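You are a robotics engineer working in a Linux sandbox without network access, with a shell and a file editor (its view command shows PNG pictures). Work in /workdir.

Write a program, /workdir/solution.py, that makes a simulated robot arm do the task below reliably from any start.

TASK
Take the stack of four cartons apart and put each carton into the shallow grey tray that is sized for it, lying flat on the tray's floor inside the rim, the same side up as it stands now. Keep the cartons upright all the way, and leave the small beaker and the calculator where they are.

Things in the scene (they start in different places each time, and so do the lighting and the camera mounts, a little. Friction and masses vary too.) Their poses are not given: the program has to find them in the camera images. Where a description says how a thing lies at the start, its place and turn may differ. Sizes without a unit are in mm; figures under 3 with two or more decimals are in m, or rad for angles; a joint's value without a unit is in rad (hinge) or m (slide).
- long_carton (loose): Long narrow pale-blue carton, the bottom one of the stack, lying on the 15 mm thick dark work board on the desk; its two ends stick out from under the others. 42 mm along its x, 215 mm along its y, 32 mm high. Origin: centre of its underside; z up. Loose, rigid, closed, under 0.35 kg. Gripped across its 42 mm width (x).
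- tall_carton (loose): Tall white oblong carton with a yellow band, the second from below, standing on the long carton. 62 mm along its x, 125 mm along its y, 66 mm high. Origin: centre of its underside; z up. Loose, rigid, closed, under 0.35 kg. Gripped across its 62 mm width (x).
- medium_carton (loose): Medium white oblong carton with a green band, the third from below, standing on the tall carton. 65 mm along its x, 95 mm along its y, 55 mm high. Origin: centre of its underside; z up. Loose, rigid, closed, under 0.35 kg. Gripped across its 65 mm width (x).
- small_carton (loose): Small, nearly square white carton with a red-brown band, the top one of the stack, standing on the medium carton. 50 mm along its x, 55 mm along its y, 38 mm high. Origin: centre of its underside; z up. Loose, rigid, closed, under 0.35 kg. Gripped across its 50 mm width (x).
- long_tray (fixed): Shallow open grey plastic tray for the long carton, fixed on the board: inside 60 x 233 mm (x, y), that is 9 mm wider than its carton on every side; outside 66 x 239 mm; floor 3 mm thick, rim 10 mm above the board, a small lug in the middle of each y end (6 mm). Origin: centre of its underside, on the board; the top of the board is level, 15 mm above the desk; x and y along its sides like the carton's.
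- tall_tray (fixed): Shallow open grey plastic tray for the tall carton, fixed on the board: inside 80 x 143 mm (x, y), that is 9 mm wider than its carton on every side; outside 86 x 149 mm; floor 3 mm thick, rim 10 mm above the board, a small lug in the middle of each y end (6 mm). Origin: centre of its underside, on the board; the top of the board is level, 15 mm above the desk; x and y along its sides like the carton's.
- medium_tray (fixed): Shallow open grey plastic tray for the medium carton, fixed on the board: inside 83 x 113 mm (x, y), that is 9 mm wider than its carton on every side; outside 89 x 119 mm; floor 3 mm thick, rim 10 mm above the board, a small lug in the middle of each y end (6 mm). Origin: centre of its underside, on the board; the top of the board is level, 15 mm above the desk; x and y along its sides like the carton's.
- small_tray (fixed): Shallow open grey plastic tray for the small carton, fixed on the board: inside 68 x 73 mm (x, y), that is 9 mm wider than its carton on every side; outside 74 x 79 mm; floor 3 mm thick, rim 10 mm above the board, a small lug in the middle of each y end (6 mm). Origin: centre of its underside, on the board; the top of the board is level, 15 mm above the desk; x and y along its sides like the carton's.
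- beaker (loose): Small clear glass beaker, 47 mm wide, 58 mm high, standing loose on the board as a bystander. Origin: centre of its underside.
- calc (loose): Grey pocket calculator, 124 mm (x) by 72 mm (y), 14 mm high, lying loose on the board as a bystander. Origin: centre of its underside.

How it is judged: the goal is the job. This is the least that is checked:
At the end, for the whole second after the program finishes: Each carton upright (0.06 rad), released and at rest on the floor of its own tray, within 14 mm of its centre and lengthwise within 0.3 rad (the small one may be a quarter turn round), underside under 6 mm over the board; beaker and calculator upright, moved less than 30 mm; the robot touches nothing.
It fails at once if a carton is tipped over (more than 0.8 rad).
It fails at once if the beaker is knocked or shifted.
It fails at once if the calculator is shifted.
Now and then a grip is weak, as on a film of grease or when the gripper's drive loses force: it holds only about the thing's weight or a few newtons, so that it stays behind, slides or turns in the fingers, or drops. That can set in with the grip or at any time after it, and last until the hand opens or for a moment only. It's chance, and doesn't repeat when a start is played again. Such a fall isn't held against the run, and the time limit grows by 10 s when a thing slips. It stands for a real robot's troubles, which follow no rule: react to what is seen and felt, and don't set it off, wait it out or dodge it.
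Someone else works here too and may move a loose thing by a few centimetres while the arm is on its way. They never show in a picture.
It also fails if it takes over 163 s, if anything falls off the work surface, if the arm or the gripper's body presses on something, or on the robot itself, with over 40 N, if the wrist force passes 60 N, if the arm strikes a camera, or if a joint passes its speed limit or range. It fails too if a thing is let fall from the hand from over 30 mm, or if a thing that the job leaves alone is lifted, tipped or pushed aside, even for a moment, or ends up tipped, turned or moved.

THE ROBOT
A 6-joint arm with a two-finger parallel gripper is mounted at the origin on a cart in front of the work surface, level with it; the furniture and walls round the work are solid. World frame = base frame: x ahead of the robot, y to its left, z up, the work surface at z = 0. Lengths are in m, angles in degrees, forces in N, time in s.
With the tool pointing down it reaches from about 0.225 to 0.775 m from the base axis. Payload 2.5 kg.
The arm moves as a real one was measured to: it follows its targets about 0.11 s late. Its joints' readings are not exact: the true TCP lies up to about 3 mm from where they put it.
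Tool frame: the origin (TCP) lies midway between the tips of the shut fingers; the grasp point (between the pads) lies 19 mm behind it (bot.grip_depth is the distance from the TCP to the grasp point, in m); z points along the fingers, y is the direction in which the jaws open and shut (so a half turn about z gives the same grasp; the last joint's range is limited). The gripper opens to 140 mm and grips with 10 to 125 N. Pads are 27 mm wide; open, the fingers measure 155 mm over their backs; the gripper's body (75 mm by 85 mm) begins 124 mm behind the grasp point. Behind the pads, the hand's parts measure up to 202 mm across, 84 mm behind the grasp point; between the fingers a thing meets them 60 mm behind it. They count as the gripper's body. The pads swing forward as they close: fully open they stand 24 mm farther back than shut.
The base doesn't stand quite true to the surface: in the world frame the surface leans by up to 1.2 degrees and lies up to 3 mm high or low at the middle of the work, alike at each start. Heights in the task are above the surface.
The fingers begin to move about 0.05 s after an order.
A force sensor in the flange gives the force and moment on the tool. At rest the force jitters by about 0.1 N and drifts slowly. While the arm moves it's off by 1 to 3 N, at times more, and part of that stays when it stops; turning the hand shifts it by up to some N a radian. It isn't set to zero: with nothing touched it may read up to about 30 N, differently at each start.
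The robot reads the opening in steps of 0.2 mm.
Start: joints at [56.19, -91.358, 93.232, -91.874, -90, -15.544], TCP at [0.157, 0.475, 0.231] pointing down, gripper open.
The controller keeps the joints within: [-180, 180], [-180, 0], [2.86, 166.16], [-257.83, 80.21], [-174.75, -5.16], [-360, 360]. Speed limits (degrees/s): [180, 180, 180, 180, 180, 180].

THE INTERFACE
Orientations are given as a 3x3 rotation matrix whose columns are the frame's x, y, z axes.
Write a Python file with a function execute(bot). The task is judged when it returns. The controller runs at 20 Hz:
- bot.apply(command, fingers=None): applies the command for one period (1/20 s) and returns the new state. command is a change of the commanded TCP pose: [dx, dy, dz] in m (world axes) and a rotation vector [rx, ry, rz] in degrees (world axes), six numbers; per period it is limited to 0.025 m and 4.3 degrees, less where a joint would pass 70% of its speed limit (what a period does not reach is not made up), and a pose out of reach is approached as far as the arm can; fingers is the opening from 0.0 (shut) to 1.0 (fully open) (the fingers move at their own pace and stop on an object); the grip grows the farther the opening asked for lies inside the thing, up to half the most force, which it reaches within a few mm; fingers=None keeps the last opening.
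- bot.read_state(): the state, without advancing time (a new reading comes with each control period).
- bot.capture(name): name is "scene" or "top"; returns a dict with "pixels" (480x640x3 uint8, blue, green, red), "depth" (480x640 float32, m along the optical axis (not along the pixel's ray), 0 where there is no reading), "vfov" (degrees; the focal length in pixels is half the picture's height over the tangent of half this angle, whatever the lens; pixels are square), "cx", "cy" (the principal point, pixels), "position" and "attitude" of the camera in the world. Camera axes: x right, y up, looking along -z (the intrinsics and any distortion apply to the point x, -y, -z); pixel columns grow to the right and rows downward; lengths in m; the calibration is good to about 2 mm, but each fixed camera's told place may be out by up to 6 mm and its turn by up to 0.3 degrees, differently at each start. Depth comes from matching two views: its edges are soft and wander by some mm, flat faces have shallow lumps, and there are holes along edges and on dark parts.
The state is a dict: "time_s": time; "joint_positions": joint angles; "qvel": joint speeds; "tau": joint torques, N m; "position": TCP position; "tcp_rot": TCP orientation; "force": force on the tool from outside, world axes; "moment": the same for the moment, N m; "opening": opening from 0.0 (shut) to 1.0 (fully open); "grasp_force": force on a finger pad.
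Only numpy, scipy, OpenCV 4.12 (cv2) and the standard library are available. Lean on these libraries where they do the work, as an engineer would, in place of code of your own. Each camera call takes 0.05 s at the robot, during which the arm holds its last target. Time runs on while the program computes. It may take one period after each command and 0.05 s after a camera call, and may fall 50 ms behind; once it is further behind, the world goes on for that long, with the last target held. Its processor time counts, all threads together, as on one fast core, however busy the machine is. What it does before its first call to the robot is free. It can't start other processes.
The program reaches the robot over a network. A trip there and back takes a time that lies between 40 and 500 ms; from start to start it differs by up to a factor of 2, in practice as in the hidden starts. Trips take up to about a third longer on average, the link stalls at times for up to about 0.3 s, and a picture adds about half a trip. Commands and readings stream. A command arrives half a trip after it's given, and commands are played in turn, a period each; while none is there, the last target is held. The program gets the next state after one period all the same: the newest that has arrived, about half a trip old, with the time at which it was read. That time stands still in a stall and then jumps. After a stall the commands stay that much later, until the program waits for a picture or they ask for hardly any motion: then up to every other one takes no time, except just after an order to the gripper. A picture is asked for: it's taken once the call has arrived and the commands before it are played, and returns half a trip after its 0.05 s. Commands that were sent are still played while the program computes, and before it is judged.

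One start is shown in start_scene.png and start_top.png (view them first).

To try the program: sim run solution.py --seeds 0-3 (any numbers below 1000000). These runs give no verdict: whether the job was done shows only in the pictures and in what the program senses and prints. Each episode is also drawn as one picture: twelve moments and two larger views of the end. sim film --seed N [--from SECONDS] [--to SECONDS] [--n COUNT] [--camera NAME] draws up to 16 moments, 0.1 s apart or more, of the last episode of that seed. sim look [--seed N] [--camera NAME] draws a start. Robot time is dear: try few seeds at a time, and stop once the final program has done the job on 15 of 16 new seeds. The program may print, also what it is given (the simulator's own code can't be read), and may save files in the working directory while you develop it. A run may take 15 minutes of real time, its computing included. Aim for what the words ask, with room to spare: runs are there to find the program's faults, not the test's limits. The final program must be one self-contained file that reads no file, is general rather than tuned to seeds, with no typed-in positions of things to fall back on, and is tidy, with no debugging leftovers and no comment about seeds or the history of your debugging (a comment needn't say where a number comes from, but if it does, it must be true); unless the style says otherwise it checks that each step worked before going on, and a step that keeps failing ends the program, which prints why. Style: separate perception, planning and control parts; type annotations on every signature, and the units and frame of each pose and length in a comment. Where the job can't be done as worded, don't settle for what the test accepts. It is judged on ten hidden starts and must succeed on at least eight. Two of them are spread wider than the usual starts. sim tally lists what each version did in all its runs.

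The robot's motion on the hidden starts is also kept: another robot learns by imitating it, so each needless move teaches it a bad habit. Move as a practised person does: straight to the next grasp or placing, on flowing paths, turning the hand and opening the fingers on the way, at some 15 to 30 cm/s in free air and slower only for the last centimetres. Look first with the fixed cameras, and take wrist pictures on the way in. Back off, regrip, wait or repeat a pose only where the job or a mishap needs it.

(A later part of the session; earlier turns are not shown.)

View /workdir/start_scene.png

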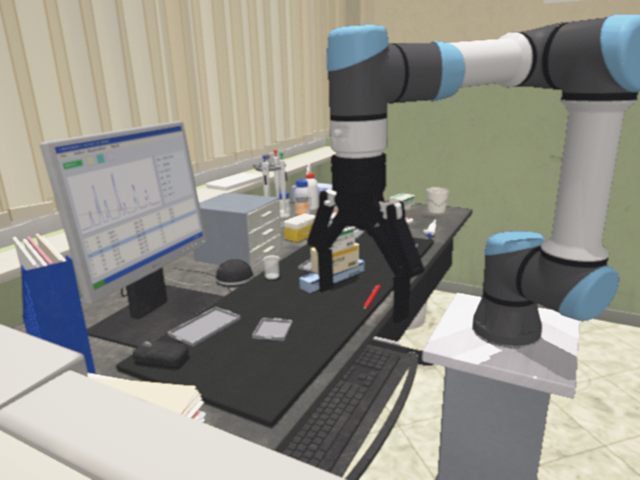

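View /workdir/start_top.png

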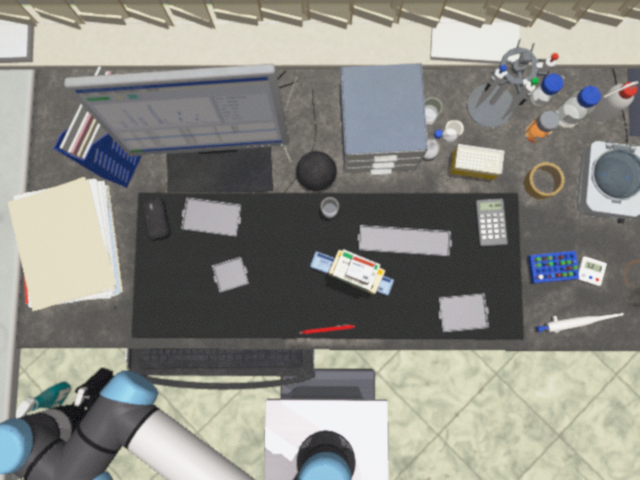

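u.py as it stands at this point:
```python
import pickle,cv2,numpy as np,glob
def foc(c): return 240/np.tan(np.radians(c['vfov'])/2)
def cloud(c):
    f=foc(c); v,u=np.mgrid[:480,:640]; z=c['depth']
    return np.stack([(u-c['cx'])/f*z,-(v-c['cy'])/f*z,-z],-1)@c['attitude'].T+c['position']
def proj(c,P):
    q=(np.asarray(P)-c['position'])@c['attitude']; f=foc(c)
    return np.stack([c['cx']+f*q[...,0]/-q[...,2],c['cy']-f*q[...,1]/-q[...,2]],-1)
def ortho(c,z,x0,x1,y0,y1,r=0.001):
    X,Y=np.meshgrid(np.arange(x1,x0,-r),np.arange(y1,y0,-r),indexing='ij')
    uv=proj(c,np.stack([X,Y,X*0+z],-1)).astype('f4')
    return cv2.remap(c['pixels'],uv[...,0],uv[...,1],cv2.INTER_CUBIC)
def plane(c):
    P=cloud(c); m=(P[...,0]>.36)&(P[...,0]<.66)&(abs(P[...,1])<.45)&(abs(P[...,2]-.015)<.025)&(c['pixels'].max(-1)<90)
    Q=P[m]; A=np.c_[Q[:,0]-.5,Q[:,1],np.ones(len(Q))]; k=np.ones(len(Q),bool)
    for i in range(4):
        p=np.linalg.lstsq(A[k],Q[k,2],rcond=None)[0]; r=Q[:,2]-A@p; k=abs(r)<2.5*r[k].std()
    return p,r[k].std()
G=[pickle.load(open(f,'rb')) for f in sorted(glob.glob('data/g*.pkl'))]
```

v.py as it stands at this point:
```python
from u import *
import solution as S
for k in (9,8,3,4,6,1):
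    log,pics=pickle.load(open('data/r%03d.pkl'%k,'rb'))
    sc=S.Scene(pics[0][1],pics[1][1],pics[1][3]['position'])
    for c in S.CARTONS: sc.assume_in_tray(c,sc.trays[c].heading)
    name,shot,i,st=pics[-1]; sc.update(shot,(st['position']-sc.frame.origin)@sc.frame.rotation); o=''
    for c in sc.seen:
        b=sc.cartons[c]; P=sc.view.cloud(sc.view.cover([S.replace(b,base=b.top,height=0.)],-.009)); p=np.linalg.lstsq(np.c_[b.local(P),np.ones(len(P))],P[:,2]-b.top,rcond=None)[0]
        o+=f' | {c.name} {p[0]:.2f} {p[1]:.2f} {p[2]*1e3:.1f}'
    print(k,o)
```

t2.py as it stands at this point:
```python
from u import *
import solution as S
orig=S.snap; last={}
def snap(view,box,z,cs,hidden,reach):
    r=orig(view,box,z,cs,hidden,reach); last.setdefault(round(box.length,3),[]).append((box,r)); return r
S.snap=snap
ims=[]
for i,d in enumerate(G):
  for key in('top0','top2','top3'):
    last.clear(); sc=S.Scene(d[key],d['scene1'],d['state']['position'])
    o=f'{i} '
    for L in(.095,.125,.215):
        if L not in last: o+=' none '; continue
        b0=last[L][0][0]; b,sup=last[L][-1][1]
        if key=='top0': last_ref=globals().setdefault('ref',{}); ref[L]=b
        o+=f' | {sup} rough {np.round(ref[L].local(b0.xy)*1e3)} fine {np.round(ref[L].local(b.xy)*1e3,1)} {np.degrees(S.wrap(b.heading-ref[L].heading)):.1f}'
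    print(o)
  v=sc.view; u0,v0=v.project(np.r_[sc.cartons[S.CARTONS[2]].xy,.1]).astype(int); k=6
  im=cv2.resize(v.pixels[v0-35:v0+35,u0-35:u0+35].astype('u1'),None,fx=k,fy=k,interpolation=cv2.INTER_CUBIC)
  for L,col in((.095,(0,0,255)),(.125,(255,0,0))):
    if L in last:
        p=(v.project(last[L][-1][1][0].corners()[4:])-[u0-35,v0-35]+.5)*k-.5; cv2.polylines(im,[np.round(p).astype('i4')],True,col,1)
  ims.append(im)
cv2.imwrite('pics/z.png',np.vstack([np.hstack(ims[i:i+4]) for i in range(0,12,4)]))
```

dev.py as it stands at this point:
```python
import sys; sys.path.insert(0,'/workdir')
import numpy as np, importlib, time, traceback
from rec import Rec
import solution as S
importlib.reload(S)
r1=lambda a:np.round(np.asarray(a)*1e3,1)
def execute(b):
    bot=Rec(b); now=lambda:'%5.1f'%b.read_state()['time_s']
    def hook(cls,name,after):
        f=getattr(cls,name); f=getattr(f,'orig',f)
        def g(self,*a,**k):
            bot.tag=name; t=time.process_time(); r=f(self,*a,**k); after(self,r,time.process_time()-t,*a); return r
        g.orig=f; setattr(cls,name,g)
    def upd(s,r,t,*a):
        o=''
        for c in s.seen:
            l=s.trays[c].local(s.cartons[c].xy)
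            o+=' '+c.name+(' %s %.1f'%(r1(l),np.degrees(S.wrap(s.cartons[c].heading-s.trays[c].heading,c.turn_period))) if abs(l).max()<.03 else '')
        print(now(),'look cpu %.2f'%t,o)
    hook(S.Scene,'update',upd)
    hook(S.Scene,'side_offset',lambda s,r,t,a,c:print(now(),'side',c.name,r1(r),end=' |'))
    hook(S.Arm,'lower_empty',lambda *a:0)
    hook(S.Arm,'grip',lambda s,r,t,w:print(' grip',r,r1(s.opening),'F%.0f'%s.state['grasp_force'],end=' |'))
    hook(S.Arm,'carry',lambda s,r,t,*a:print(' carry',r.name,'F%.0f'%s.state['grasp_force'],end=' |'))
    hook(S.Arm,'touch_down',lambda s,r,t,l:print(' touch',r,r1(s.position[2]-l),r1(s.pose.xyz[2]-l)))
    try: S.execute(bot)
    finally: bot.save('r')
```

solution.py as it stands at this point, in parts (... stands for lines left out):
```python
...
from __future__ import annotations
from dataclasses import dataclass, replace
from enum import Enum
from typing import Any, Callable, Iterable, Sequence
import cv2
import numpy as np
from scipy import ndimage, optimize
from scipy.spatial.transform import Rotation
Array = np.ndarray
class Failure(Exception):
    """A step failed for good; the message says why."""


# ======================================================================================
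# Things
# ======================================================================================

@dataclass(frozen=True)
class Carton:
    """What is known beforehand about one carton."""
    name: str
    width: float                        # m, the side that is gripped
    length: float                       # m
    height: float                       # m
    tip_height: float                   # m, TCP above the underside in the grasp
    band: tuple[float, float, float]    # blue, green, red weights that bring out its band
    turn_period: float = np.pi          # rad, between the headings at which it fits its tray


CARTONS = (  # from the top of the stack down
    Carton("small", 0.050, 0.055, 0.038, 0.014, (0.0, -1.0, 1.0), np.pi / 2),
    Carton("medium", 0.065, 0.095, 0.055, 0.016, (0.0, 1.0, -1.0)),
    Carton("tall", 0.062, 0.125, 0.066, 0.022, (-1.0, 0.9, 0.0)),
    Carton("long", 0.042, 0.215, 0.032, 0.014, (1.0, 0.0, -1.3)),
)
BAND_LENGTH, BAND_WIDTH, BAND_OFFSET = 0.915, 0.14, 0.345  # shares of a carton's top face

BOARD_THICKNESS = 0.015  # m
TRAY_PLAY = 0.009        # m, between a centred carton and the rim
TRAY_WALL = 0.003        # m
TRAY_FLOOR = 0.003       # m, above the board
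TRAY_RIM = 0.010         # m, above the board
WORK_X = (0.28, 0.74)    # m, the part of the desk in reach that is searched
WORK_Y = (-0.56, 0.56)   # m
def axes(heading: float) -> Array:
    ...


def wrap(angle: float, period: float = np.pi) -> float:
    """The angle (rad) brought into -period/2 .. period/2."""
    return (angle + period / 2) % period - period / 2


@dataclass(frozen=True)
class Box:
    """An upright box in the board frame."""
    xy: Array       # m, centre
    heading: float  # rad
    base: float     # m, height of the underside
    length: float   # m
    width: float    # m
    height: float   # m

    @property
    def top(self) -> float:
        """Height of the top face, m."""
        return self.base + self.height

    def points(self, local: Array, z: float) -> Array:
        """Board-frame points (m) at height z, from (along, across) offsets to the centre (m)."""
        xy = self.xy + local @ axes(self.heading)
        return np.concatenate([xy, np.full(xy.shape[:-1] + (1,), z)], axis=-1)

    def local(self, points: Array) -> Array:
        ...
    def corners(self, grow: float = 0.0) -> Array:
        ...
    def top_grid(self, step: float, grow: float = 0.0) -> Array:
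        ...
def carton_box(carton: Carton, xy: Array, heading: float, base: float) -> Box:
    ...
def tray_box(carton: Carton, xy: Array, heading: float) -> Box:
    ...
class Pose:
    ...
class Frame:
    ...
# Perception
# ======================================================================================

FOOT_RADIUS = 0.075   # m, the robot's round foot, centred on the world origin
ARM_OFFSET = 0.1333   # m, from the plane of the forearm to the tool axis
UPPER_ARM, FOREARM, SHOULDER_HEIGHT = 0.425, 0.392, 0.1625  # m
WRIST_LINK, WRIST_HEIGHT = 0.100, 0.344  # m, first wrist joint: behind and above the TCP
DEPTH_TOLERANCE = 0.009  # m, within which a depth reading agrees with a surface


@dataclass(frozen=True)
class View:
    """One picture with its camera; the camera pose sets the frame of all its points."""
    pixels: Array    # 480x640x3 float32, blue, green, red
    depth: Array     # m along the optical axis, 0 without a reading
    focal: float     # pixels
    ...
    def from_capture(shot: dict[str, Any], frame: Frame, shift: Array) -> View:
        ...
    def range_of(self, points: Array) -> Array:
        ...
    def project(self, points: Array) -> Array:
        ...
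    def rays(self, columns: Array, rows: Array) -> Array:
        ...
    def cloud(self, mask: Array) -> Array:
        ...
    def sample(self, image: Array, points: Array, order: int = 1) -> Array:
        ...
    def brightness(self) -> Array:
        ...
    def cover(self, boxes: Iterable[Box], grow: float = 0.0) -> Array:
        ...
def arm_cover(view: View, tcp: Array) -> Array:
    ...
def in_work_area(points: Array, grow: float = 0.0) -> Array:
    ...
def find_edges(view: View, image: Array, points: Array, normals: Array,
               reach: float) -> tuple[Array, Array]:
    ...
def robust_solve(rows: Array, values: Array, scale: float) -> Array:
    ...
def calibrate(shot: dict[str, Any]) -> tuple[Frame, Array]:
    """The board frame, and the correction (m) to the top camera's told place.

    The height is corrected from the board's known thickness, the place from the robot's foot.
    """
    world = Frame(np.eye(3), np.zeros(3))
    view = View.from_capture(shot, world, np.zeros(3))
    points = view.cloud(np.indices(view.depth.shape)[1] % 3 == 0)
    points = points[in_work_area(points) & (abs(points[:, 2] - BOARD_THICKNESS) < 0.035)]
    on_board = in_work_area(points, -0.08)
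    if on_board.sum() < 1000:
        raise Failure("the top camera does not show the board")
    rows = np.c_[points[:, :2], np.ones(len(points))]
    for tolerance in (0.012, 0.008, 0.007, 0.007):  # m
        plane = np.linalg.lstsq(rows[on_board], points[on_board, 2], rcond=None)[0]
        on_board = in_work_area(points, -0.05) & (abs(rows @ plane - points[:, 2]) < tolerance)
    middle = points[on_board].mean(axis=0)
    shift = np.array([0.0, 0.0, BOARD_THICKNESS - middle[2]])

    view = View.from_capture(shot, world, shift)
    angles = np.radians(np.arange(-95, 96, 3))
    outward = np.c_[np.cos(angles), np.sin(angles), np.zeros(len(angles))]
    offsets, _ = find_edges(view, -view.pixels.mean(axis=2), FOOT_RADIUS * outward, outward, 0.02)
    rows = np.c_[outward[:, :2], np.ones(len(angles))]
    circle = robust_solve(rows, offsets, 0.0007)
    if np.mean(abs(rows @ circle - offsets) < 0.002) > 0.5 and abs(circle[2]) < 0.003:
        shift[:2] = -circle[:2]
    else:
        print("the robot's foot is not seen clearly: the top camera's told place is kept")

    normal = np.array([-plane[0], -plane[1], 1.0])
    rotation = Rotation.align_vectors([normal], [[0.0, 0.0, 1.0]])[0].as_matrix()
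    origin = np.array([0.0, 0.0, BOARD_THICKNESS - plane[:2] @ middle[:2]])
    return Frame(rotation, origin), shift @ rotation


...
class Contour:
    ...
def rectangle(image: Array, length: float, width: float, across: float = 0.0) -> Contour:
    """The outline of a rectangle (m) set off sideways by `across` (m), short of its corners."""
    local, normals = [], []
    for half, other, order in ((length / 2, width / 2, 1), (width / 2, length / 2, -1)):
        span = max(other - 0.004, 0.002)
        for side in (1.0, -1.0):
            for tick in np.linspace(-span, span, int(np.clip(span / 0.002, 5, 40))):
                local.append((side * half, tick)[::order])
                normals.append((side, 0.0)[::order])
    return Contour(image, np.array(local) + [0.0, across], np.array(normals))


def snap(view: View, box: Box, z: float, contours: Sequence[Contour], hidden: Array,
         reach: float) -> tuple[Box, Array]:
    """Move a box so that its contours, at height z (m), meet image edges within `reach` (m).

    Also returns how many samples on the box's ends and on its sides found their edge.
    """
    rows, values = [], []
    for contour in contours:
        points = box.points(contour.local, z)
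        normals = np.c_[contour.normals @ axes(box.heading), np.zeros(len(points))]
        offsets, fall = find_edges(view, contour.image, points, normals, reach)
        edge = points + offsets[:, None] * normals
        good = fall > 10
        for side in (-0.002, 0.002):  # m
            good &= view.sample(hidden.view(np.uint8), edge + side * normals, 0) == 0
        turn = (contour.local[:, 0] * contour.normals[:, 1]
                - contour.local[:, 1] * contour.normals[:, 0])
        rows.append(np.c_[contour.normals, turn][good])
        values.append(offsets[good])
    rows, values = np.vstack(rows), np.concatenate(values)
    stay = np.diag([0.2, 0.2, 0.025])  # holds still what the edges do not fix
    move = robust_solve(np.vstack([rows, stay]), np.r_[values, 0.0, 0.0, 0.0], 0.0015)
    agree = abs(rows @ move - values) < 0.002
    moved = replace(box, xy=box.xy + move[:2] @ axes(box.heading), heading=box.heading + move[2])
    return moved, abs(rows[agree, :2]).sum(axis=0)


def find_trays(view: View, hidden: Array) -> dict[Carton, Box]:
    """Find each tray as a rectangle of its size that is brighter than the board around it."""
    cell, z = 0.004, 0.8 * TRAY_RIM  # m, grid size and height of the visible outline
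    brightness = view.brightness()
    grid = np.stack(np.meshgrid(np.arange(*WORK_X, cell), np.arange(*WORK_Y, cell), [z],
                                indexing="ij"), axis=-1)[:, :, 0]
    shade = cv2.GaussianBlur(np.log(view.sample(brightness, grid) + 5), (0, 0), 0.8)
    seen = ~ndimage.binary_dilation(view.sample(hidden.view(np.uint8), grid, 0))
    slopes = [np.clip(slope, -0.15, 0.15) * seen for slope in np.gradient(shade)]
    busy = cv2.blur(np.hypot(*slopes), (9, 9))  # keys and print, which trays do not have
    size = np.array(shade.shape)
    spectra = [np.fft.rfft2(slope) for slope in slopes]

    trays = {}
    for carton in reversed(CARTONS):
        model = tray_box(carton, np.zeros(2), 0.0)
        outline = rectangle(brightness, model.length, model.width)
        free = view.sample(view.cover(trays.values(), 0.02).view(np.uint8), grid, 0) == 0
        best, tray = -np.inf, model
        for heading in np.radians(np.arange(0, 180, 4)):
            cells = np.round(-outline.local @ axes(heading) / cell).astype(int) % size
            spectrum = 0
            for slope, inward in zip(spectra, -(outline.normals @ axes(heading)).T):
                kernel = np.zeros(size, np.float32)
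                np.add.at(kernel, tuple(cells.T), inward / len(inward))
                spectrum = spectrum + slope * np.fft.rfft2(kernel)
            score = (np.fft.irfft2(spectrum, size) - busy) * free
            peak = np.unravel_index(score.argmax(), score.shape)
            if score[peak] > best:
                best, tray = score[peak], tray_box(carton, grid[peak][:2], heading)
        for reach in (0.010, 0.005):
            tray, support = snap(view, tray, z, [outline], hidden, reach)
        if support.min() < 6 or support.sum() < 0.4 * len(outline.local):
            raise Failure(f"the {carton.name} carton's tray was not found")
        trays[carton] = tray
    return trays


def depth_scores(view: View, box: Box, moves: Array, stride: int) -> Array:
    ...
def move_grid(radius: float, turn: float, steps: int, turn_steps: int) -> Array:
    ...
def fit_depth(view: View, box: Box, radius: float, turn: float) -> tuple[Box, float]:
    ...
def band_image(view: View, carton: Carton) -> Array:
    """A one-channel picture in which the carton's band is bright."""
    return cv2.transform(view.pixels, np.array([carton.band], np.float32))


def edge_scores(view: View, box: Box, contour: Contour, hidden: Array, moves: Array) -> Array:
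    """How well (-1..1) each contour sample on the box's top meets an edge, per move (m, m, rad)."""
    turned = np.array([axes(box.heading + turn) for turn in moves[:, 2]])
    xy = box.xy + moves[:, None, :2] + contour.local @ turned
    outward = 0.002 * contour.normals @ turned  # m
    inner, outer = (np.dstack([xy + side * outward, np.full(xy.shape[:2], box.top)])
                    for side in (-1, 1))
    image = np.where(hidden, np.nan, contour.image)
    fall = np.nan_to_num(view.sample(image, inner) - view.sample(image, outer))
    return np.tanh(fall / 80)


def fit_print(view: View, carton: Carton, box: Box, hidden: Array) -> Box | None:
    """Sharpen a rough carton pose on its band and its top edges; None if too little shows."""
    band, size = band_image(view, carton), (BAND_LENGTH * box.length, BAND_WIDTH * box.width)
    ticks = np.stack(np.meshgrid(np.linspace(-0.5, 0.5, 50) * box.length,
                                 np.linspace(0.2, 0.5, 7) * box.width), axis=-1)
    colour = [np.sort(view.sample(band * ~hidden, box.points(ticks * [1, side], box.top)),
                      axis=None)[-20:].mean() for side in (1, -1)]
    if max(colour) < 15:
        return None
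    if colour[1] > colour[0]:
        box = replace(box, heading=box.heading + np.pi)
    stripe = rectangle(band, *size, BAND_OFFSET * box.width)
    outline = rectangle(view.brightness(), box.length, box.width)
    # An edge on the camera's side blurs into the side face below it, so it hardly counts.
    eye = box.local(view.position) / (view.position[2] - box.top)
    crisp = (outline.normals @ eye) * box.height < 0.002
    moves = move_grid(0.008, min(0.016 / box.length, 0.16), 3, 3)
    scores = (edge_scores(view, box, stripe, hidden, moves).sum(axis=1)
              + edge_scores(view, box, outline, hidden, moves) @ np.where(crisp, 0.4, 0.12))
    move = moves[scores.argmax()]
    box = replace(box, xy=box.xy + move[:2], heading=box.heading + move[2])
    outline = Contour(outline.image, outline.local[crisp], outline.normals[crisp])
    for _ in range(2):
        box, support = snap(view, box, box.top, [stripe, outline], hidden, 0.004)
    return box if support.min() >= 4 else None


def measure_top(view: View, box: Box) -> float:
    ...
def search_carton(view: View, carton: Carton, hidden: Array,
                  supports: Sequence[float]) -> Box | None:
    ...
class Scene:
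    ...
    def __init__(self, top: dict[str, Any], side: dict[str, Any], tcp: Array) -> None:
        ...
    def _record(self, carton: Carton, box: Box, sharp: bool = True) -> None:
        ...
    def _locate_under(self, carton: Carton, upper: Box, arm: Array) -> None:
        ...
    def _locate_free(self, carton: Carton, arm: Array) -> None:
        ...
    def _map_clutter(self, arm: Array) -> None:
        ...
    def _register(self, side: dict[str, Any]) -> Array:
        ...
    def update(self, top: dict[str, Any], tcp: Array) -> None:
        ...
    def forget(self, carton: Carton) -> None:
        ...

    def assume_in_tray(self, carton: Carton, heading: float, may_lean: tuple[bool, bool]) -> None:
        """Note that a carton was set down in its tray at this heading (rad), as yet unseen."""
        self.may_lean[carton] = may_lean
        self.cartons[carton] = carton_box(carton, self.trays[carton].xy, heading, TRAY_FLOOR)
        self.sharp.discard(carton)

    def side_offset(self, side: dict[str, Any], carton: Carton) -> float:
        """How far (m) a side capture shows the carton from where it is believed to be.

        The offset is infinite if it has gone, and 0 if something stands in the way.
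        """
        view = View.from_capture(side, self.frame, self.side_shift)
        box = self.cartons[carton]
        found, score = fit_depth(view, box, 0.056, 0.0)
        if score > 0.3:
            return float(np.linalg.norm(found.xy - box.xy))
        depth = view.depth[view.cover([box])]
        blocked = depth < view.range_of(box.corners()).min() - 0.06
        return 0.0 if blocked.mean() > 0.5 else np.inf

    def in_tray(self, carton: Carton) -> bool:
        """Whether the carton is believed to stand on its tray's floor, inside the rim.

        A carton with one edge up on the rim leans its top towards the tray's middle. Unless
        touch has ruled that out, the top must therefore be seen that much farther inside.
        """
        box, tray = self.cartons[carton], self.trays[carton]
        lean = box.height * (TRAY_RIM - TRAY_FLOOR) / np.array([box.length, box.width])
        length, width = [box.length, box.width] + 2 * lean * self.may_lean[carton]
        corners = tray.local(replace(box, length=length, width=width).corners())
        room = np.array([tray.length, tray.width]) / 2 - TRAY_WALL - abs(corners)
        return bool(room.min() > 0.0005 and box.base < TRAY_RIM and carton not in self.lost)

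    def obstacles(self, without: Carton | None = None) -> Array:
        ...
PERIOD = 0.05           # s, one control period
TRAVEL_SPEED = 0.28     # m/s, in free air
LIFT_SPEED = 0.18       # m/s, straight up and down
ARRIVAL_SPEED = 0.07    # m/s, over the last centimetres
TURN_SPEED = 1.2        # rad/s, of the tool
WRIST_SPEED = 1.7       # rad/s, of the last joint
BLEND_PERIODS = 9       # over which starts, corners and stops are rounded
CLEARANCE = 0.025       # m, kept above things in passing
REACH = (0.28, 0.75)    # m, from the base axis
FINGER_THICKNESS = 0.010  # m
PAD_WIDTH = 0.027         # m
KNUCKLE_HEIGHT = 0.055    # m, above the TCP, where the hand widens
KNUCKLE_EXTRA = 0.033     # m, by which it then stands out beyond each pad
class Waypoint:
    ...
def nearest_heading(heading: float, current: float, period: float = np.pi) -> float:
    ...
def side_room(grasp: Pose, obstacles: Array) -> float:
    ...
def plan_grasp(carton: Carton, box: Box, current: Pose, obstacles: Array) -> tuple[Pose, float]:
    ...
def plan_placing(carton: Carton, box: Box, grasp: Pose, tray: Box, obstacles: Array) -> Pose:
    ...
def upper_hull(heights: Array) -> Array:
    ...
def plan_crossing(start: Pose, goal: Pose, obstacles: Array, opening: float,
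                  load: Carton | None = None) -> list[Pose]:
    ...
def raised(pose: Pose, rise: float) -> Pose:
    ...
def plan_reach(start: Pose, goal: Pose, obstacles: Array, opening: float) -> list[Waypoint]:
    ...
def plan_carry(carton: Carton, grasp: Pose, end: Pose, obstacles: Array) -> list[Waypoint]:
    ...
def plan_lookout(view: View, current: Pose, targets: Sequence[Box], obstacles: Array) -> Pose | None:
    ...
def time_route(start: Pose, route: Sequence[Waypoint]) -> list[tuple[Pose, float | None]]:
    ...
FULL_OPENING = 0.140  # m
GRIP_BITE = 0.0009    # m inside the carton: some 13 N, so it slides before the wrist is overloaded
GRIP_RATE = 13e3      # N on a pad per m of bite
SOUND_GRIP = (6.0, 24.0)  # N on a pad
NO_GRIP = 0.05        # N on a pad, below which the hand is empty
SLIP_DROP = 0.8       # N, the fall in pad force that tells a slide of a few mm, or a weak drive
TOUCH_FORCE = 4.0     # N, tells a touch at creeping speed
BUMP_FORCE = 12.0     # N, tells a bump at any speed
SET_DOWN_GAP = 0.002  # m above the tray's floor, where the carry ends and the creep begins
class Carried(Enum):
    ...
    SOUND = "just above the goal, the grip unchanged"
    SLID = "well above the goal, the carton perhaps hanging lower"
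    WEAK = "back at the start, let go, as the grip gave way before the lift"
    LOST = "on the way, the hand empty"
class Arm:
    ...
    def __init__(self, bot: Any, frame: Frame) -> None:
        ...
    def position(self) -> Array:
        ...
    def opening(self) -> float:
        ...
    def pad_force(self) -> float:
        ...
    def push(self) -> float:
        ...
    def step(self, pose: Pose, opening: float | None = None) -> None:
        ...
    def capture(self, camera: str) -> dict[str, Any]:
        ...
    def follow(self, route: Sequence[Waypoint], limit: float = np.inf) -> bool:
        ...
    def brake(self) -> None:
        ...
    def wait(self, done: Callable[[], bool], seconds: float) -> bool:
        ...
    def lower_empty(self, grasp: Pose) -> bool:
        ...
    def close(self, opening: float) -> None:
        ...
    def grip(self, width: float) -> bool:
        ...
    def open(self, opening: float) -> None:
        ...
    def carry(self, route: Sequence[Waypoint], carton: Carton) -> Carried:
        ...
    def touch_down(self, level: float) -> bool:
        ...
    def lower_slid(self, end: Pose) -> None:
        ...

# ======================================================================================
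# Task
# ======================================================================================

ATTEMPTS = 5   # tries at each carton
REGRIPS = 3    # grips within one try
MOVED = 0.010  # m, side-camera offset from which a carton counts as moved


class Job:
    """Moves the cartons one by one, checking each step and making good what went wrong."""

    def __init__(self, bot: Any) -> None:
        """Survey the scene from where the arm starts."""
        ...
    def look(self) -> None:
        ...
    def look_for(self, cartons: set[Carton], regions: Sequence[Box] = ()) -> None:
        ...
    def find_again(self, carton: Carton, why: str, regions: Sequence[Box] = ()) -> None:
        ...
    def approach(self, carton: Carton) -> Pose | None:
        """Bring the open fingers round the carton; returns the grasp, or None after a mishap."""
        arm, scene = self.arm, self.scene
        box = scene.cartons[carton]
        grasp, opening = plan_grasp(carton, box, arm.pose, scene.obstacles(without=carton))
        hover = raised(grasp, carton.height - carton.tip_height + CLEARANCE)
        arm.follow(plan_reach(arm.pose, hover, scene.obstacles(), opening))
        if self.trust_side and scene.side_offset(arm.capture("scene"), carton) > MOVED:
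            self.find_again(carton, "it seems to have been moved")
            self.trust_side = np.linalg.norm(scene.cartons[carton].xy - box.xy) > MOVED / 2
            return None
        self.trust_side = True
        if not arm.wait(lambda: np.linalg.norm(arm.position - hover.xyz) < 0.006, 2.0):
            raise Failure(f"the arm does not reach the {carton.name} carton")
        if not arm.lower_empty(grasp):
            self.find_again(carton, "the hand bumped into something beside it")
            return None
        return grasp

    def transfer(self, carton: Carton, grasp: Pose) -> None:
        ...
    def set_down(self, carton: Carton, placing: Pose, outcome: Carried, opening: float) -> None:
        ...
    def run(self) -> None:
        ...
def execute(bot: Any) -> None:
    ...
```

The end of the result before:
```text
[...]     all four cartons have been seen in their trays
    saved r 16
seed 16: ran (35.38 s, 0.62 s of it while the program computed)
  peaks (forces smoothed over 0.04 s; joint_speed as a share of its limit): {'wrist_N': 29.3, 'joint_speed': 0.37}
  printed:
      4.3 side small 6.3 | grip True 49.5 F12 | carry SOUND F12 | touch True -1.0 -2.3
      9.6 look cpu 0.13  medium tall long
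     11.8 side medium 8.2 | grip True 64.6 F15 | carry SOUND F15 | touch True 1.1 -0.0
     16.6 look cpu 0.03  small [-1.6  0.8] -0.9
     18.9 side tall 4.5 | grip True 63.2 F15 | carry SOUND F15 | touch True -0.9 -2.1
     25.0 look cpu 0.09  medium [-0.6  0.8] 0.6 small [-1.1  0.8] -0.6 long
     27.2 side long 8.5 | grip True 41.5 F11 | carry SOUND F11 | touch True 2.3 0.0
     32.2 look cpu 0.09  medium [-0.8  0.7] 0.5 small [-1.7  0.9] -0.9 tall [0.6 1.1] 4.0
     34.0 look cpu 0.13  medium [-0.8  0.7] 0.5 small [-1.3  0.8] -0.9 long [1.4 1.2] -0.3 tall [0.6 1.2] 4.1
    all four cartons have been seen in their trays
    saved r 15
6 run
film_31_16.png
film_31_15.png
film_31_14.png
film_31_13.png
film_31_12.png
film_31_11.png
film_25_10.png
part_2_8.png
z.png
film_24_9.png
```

```bash
cd /workdir; cat > t4.py <<'E'
from u import *
import solution as S, sys
ims=[]
for k,cn in ((14,'long'),(12,'small'),(15,'medium'),(15,'long')):
    log,pics=pickle.load(open('data/r%03d.pkl'%k,'rb'))
    sc=S.Scene(pics[0][1],pics[1][1],pics[1][3]['position'])
    def show(shot,boxes):
        v=S.View.from_capture(shot,sc.frame,sc.side_shift); u0,v0=v.project(np.r_[boxes[0].xy,boxes[0].base+.03]).astype(int);K=4
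        im=cv2.resize(shot['pixels'][v0-45:v0+45,u0-55:u0+55],None,fx=K,fy=K,interpolation=cv2.INTER_CUBIC)
        dd=cv2.applyColorMap(np.clip((v.depth-v.range_of(np.r_[boxes[0].xy,0.05])+.2)/.4*255,0,255).astype('u1'),cv2.COLORMAP_JET);dd[v.depth==0]=0
        dd=cv2.resize(dd[v0-45:v0+45,u0-55:u0+55],None,fx=K,fy=K,interpolation=cv2.INTER_NEAREST)
        for b in boxes:
            for I in(im,dd): cv2.polylines(I,[cv2.convexHull(((v.project(b.corners())-[u0-55,v0-45]+.5)*K).astype('i4'))],True,(255,0,255))
        return np.hstack([im,dd])
    row=[show(pics[1][1],list(sc.cartons.values())[::-1][1:]+[sc.cartons[S.CARTONS[3]]])]; print(k,sc.side_shift,sc.top_shift)
    for name,shot,i,st in pics[2:]:
        tcp=(st['position']-sc.frame.origin)@sc.frame.rotation
        if name=='scene':
            c=min(S.CARTONS,key=lambda c:abs(sc.cartons[c].top+.025-tcp[2])+np.linalg.norm(sc.cartons[c].xy-tcp[:2])); b=sc.cartons[c]
            f,s=S.fit_depth(S.View.from_capture(shot,sc.frame,sc.side_shift),b,.056,0); print('  ',c.name,np.round((f.xy-b.xy)*1e3),round(s,2))
            if c.name==cn and len(row)<2: row.append(show(shot,[b]))
        else:
            if tcp[2]<.03: sc.assume_in_tray(c,sc.trays[c].heading,(0,0))
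            sc.update(shot,tcp)
    ims.append(np.hstack(row))
cv2.imwrite('pics/z.png',np.vstack(ims))
E
OMP_NUM_THREADS=1 python3 t4.py
```

View /workdir/pics/z.png

```text
14 [ 0.004       0.002      -0.00249115] [ 0.00729375  0.00144346 -0.00287979]
   small [-6. -2.] 0.42
   medium [-4. -2.] 0.5
   tall [2. 0.] 0.52
   long [2. 4.] 0.25
12 [-3.46944695e-18 -2.00000000e-03 -1.01616826e-03] [ 0.00162573 -0.00462985 -0.00209204]
   small [ 4. -4.] 0.3
   medium [ 2. -6.] 0.57
   tall [0. 0.] 0.59
   long [ 0. -2.] 0.45
15 [0.         0.         0.00407473] [ 0.00295098  0.00461764 -0.00321119]
   small [2. 6.] 0.45
   medium [-8.  2.] 0.52
   tall [2. 4.] 0.46
   long [-6.  6.] 0.37
15 [0.         0.         0.00407473] [ 0.00295098  0.00461764 -0.00321119]
   small [2. 6.] 0.45
   medium [-8.  2.] 0.52
   tall [2. 4.] 0.46
   long [-6.  6.] 0.37
```

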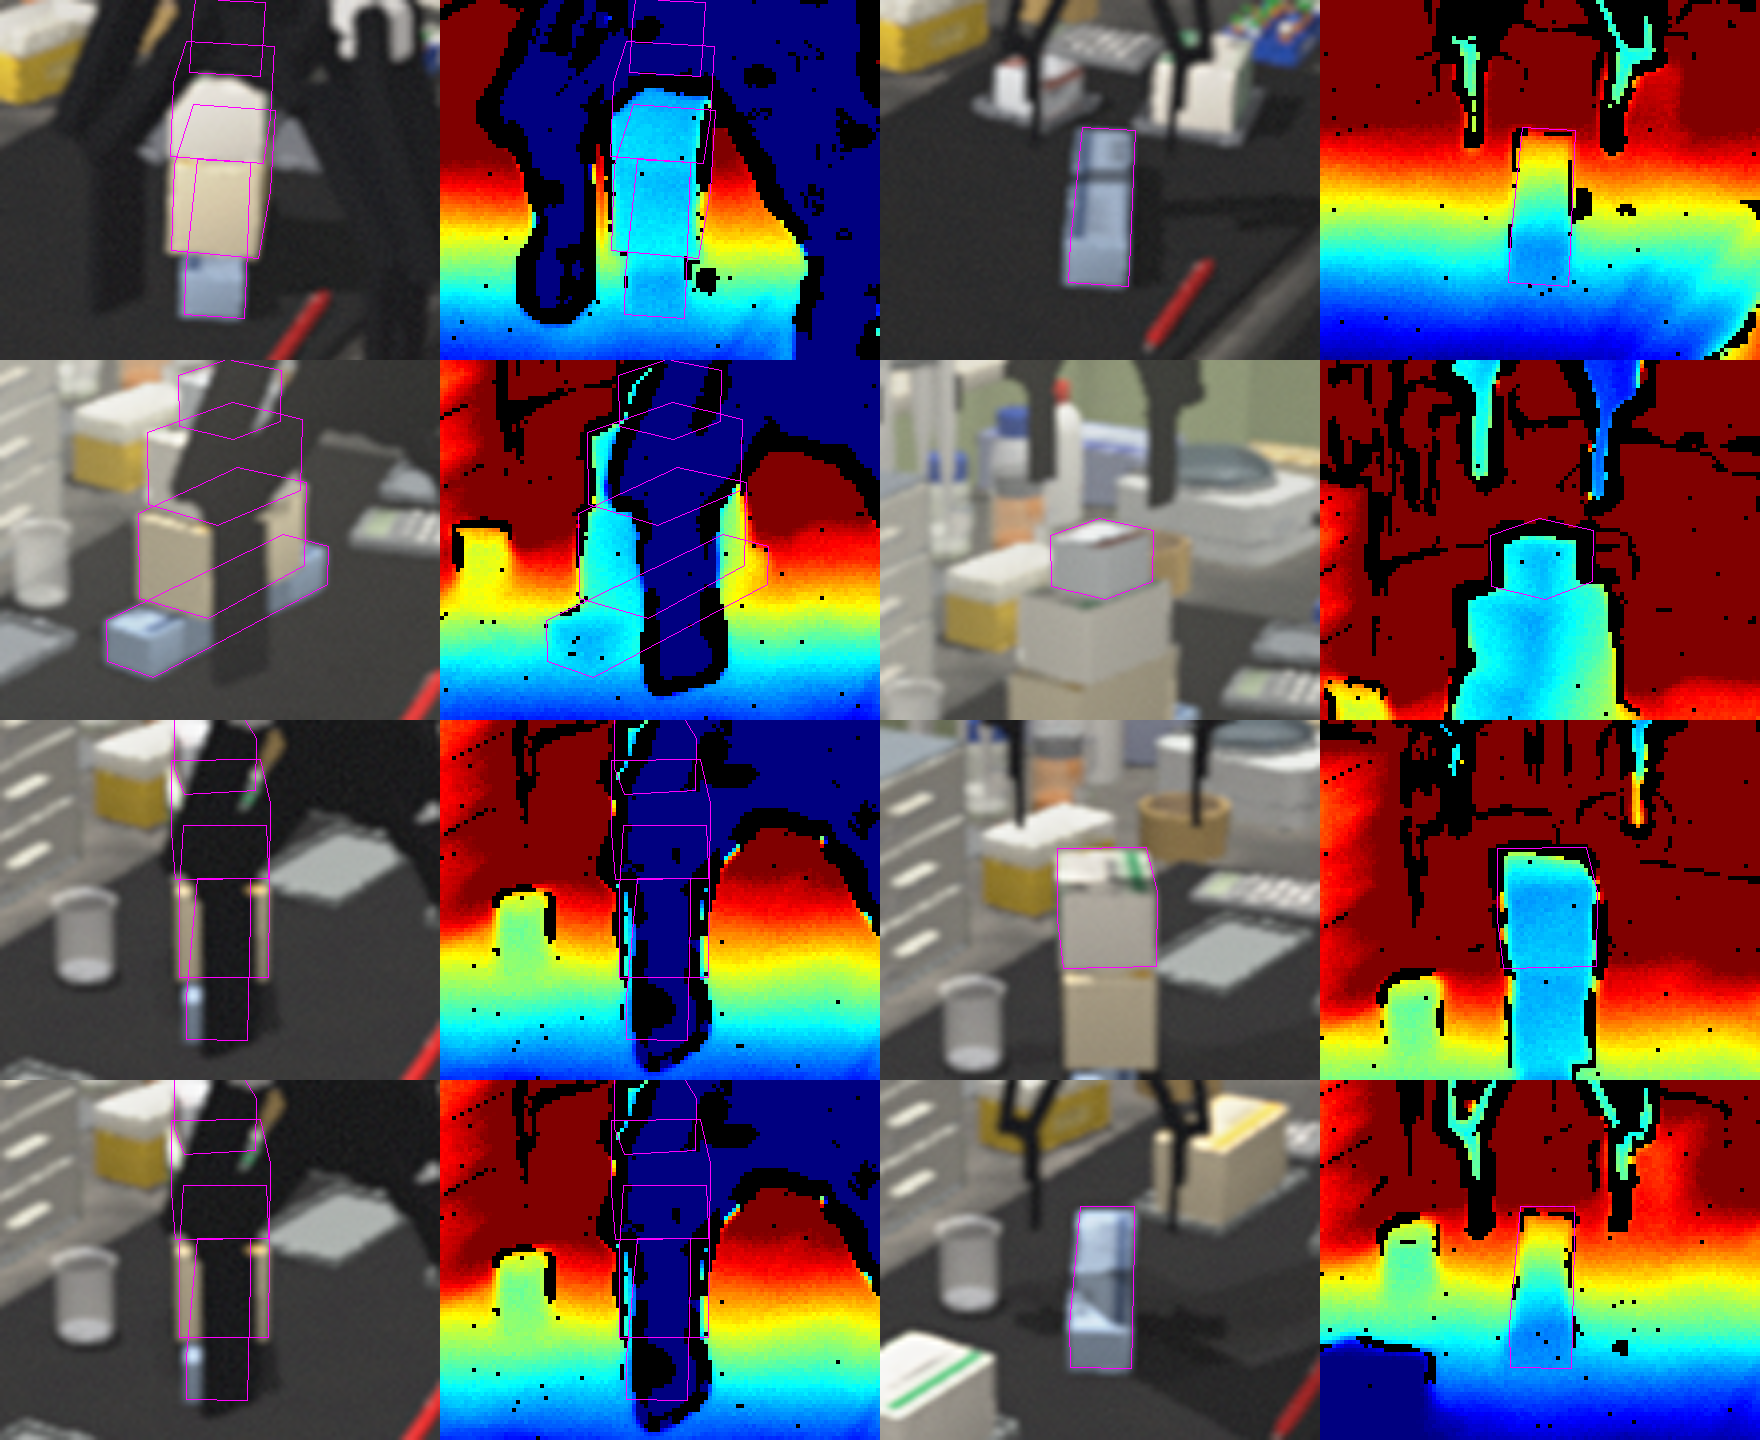

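```bash
cd /workdir; python3 - <<'E'
s=open('solution.py').read()
def rep(a,b):
    global s
    assert s.count(a)==1,a
    s=s.replace(a,b)
rep("    return cv2.transform(view.pixels, np.array([carton.band], np.float32))","    return np.maximum(cv2.transform(view.pixels, np.array([carton.band], np.float32)), 0)")
a=s.index("@dataclass(frozen=True)\nclass Contour"); b=s.index("    \"\"\"The outline of a rectangle")
s=s[:a]+'''@dataclass(frozen=True)
class Contour:
    """Sample points on level edges of a model, across which an image falls off."""
    image: Array
    z: float        # m, height of the edges
    local: Array    # N x 2, m, (along, across) from the model's centre
    normals: Array  # N x 2, outward

    def part(self, keep: Array) -> Contour:
        """Only the samples where `keep` is true."""
        return replace(self, local=self.local[keep], normals=self.normals[keep])


def rectangle(image: Array, z: float, length: float, width: float, across: float = 0.0) -> Contour:
'''+s[b:]
rep('''"""The outline of a rectangle (m) set off sideways by `across` (m), short of its corners."""''','''"""A rectangle's outline at height z, set off sideways by `across`, without corners (all m)."""''')
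rep("return Contour(image, np.array(local)","return Contour(image, z, np.array(local)")
rep("def snap(view: View, box: Box, z: float, contours","def snap(view: View, box: Box, contours")
rep("its contours, at height z (m), meet image edges","its contours meet image edges")
rep("points = box.points(contour.local, z)","points = box.points(contour.local, contour.z)")
rep("rectangle(brightness, model.length","rectangle(brightness, z, model.length")
rep("snap(view, tray, z, [outline]","snap(view, tray, [outline]")
rep("np.full(xy.shape[:2], box.top)","np.full(xy.shape[:2], contour.z)")
rep("each contour sample on the box's top meets an edge, per move","each contour sample meets an edge after each move")
a=s.index("    stripe = rectangle(band"); b=s.index("    return box if support.min() >= 4")
s=s[:a]+'''    stripe = rectangle(band, box.top, *size, BAND_OFFSET * box.width)
    outline = rectangle(view.brightness(), box.top, box.length, box.width)
    # A top edge on the camera's side blurs into the face below it. On a long side, which fixes
    # the heading, the lower edge of that face is used instead.
    eye = box.local(view.position) / (view.position[2] - box.top)
    crisp = (outline.normals @ eye) * box.height < 0.002
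    foot = replace(outline, z=box.base).part(~crisp & (outline.normals[:, 0] == 0))
    contours = [stripe, outline.part(crisp)] + [foot] * (carton.name == "tall" and len(foot.local) > 0)
    moves = move_grid(0.008, min(0.016 / box.length, 0.16), 3, 3)
    scores = sum(edge_scores(view, box, contour, hidden, moves) * (1 if contour is stripe else 0.4)
                 for contour in contours)
    move = moves[scores.argmax()]
    box = replace(box, xy=box.xy + move[:2], heading=box.heading + move[2])
    for _ in range(2):
        box, support = snap(view, box, contours, hidden, 0.004)
'''+s[b:]
rep("return np.tanh(fall / 80)","return np.tanh(fall / 80).sum(axis=1)")
rep("How well (-1..1) each contour sample meets an edge after each move","How many of the contour's samples meet an edge after each move")
a=s.index("    def side_offset("); b=s.index("    def in_tray(")
s=s[:a]+'''    def still_there(self, side: dict[str, Any], carton: Carton) -> bool:
        """Whether a side capture shows the carton where it is believed to be, or cannot tell."""
        view = View.from_capture(side, self.frame, self.side_shift)
        box = self.cartons[carton]
        found, score = fit_depth(view, box, 0.056, 0.0)
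        if score < 0.12:
            blocked = view.depth[view.cover([box])] < view.range_of(box.corners()).min() - 0.06
            return bool(blocked.mean() > 0.5)
        offset = found.xy - box.xy
        if np.linalg.norm(offset) > MOVED:
            return False
        self.side_shift[:2] -= 0.4 * offset
        return True

'''+s[b:]
rep("MOVED = 0.010  # m, side-camera offset from which a carton counts as moved\n","")
rep("agrees with a surface\n","agrees with a surface\nMOVED = 0.012            # m, the offset in a side picture from which a carton counts as moved\n")
rep('''scene.side_offset(arm.capture("scene"), carton) > MOVED:''','''not scene.still_there(arm.capture("scene"), carton):''')
rep('''    view = View.from_capture(shot, world, shift)
    angles''','''    view = View.from_capture(shot, world, shift)
    plate = view.cloud(view.cover([Box(np.array([0.11, 0.0]), 0.0, 0.0, 0.04, 0.2, 0.0)]))[:, 2]
    plate = np.clip(np.median(plate), -0.012, 0.012) if len(plate) else 0.0  # m, under the foot
    angles''')
rep('''    offsets, _ = find_edges(view, -view.pixels.mean(axis=2), FOOT_RADIUS * outward, outward, 0.02)
''','''    rim = FOOT_RADIUS * outward + [0.0, 0.0, plate]
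    offsets, _ = find_edges(view, -view.pixels.mean(axis=2), rim, outward, 0.02)
''')
open('solution.py','w').write(s)
d=open('dev.py').read()
d=d.replace("hook(S.Scene,'side_offset',lambda s,r,t,a,c:print(now(),'side',c.name,r1(r),end=' |'))","hook(S.Scene,'still_there',lambda s,r,t,a,c:print(now(),'side',c.name,r,'%.2f'%t,end=' |'))")
open('dev.py','w').write(d)
E
cat > t5.py <<'E'
# partial (first picture) fits against the first uncovered fit; replay of side checks
from u import *
import solution as S, sys
E={c:[] for c in S.CARTONS}
for k in map(int,sys.argv[1:]):
    log,pics=pickle.load(open('data/r%03d.pkl'%k,'rb'))
    sc=S.Scene(pics[0][1],pics[1][1],pics[1][3]['position']); first=dict(sc.cartons); fs=set(sc.sharp); o=''; placed=0; done=set(); side=[]
    c=S.CARTONS[0]
    for name,shot,i,st in pics[2:]:
        tcp=(st['position']-sc.frame.origin)@sc.frame.rotation
        if name=='scene':
            c=min(S.CARTONS,key=lambda c:abs(sc.cartons[c].top+.025-tcp[2])+np.linalg.norm(sc.cartons[c].xy-tcp[:2])); side.append(int(sc.still_there(shot,c)))
        else:
            if tcp[2]<.065 and st['opening']*.14>c.width-.002: sc.assume_in_tray(c,sc.trays[c].heading,(0,0)); placed=S.CARTONS.index(c)+1
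            sc.update(shot,tcp)
            if 0<placed<4 and S.CARTONS[placed] in sc.seen and placed not in done:
                n=S.CARTONS[placed]; done.add(placed); b=sc.cartons[n]
                o+=f' | {n.name}{"" if n in fs else "?"} {np.round(b.local(first[n].xy)*1e3,1)} {np.degrees(S.wrap(first[n].heading-b.heading)):.1f}'
    t=S.CARTONS[2]
    print(k,side,o,' final',[ (c.name[0],np.round(sc.trays[c].local(sc.cartons[c].xy)*1e3).tolist()) for c in S.CARTONS if c in sc.seen and sc.cartons[c].base<.01 and placed==4], 'tall0 %.1f'%np.degrees(S.wrap(first[t].heading)),t in fs)
E
OMP_NUM_THREADS=1 python3 t5.py 0 1 2 3 4 5 6 7 8 9 10 11 12 13 14 15 16; cat > v.py <<'E'
import pickle,numpy as np
for k in (13,15):
    log,pics=pickle.load(open('data/r%03d.pkl'%k,'rb'))
    for n,_,i,st in pics:
        if n=='scene': R=st['tcp_rot']; print(k,np.round((np.degrees(np.arctan2(R[1,0],R[0,0]))+90)%180-90,1))
E
python3 v.py; OMP_NUM_THREADS=1 python3 t2.py | cut -d'|' -f1,3
```

```text
0 [1, 1, 1, 1]  | medium [-0.3  0.2] -0.1 | tall [ 0.1 -1.1] 0.1  final [('s', [1.0, 1.0]), ('t', [-0.0, 3.0]), ('l', [0.0, 3.0])] tall0 -71.7 True
1 [1, 1, 1, 1]  | medium [ 0.4 -0.6] -1.0 | tall [-0.5  0. ] -0.2 | long [ 0.  -0.1] 0.0  final [('s', [0.0, 1.0]), ('m', [2.0, 4.0]), ('t', [2.0, 3.0]), ('l', [-2.0, 1.0])] tall0 81.3 True
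2 [1, 1]   final [] tall0 -44.0 True
3 [1, 1, 1, 1]  | medium [-0.3 -0.3] -0.3 | tall [ 0.3 -0.5] -0.0  final [('s', [5.0, -5.0]), ('m', [3.0, 0.0]), ('t', [3.0, -0.0]), ('l', [1.0, 0.0])] tall0 9.5 True
4 [1, 1, 1, 1]  | medium [0.1 0.6] -0.1 | long [0.  0.1] -0.1  final [('s', [4.0, 1.0]), ('m', [0.0, 1.0]), ('t', [-0.0, 2.0]), ('l', [0.0, 2.0])] tall0 -89.7 True
5 [1, 1, 1, 1, 1]  | medium [-0.2  0.3] -0.5 | long [ 0.1 -0.1] -0.0  final [('s', [-3.0, 2.0]), ('m', [1.0, 0.0]), ('t', [-1.0, 1.0]), ('l', [-0.0, -0.0])] tall0 87.9 True
6 [1, 1, 1, 1]  | medium [-0.5  0.6] -0.8 | long [-0.1  0. ] -0.0  final [('s', [-1.0, 0.0]), ('m', [0.0, 0.0]), ('t', [-0.0, -0.0]), ('l', [-1.0, 2.0])] tall0 -59.8 True
7 [1, 1, 1]  | medium [-0.4  0.4] -0.5 | tall [-0.1 -0.4] -0.1  final [] tall0 -37.9 True
8 [1, 1, 1, 1, 1, 1, 1]  | medium [-1.1  0.5] -0.6 | tall [ 0.3 -1.2] 0.7 | long [0.1 0. ] -0.0  final [('m', [-2.0, -0.0]), ('t', [-0.0, 1.0]), ('l', [0.0, 8.0])] tall0 -77.3 True
9 [1, 1, 1, 1, 1, 1, 1]  | medium [ 2.7 -4.8] 3.5 | tall [-0.1 -0.6] 0.4 | long [ 0.1 -0.1] -0.0  final [('s', [-1.0, 4.0]), ('m', [-1.0, 2.0]), ('t', [-2.0, 1.0]), ('l', [1.0, 8.0])] tall0 -30.6 True
10 [1, 1, 1, 1, 1, 1, 1, 1, 1]  | tall [ 0.2 -0.4] 0.3 | long [0.  0.1] 0.0  final [('s', [-4.0, -6.0]), ('m', [4.0, 2.0]), ('t', [-1.0, 5.0]), ('l', [1.0, 2.0])] tall0 63.3 True
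11 [1, 1, 1, 1]  | medium [0.  0.8] 0.1 | tall [-0.  -0.5] 0.2  final [('s', [1.0, -3.0]), ('m', [-3.0, 2.0]), ('t', [-3.0, 3.0]), ('l', [-3.0, 3.0])] tall0 -43.0 True
12 [1, 1, 1, 1]  | medium [-0.1  1.1] -0.9 | tall [0.2 0.4] -0.2 | long [-0.4 -0.1] -0.0  final [('s', [-2.0, -1.0]), ('m', [0.0, 1.0]), ('l', [-0.0, 2.0])] tall0 82.8 True
13 [1, 1, 1, 1]  | long [-0.1 -0.1] -0.0  final [('s', [2.0, 2.0]), ('m', [1.0, 2.0]), ('t', [-1.0, 4.0]), ('l', [1.0, 4.0])] tall0 -85.3 True
14 [1, 1, 1, 1]  | medium [0.5 0.7] 0.3 | tall [0.1 0.4] 0.2 | long [ 0.1 -0.1] -0.1  final [('s', [-1.0, 2.0]), ('m', [-0.0, 1.0]), ('l', [-2.0, 2.0])] tall0 -68.6 True
15 [1, 1, 1, 1]  | medium [-0.1  0.8] -0.7 | long [ 0.1 -0.2] 0.0  final [('s', [-2.0, 1.0]), ('m', [-1.0, 1.0]), ('t', [1.0, 1.0]), ('l', [0.0, 1.0])] tall0 -58.9 True
16 [1, 1, 1, 1, 1]  | medium [-0.3  0.3] -0.4 | tall [ 0.7 -0.2] 0.7 | long [-0.3 -0. ] 0.1  final [('s', [0.0, -0.0]), ('m', [-1.0, -1.0]), ('l', [-0.0, 1.0])] tall0 -62.1 True
13 71.7
13 -87.2
13 -86.2
13 89.5
13 -83.2
15 71.7
15 -52.3
15 -57.1
15 -64.2
15 -62.0
Traceback (most recent call last):
  File "/workdir/t2.py", line 10, in <module>
    last.clear(); sc=S.Scene(d[key],d['scene1'],d['state']['position'])
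                     ~~~~~~~^^^^^^^^^^^^^^^^^^^^^^^^^^^^^^^^^^^^^^^^^^^
  File "/workdir/solution.py", line 530, in __init__
    box = search_carton(self.view, CARTONS[0], arm, [sum(c.height for c in CARTONS[1:])])
  File "/workdir/solution.py", line 510, in search_carton
    box = fit_print(view, carton, box, hidden) if score > 0.3 and abs(rise) < 0.01 else None
          ~~~~~~~~~^^^^^^^^^^^^^^^^^^^^^^^^^^^
  File "/workdir/solution.py", line 477, in fit_print
    box, support = snap(view, box, contours, hidden, 0.004)
                   ~~~~^^^^^^^^^^^^^^^^^^^^^^^^^^^^^^^^^^^^
TypeError: snap() missing 1 required positional argument: 'reach'
```

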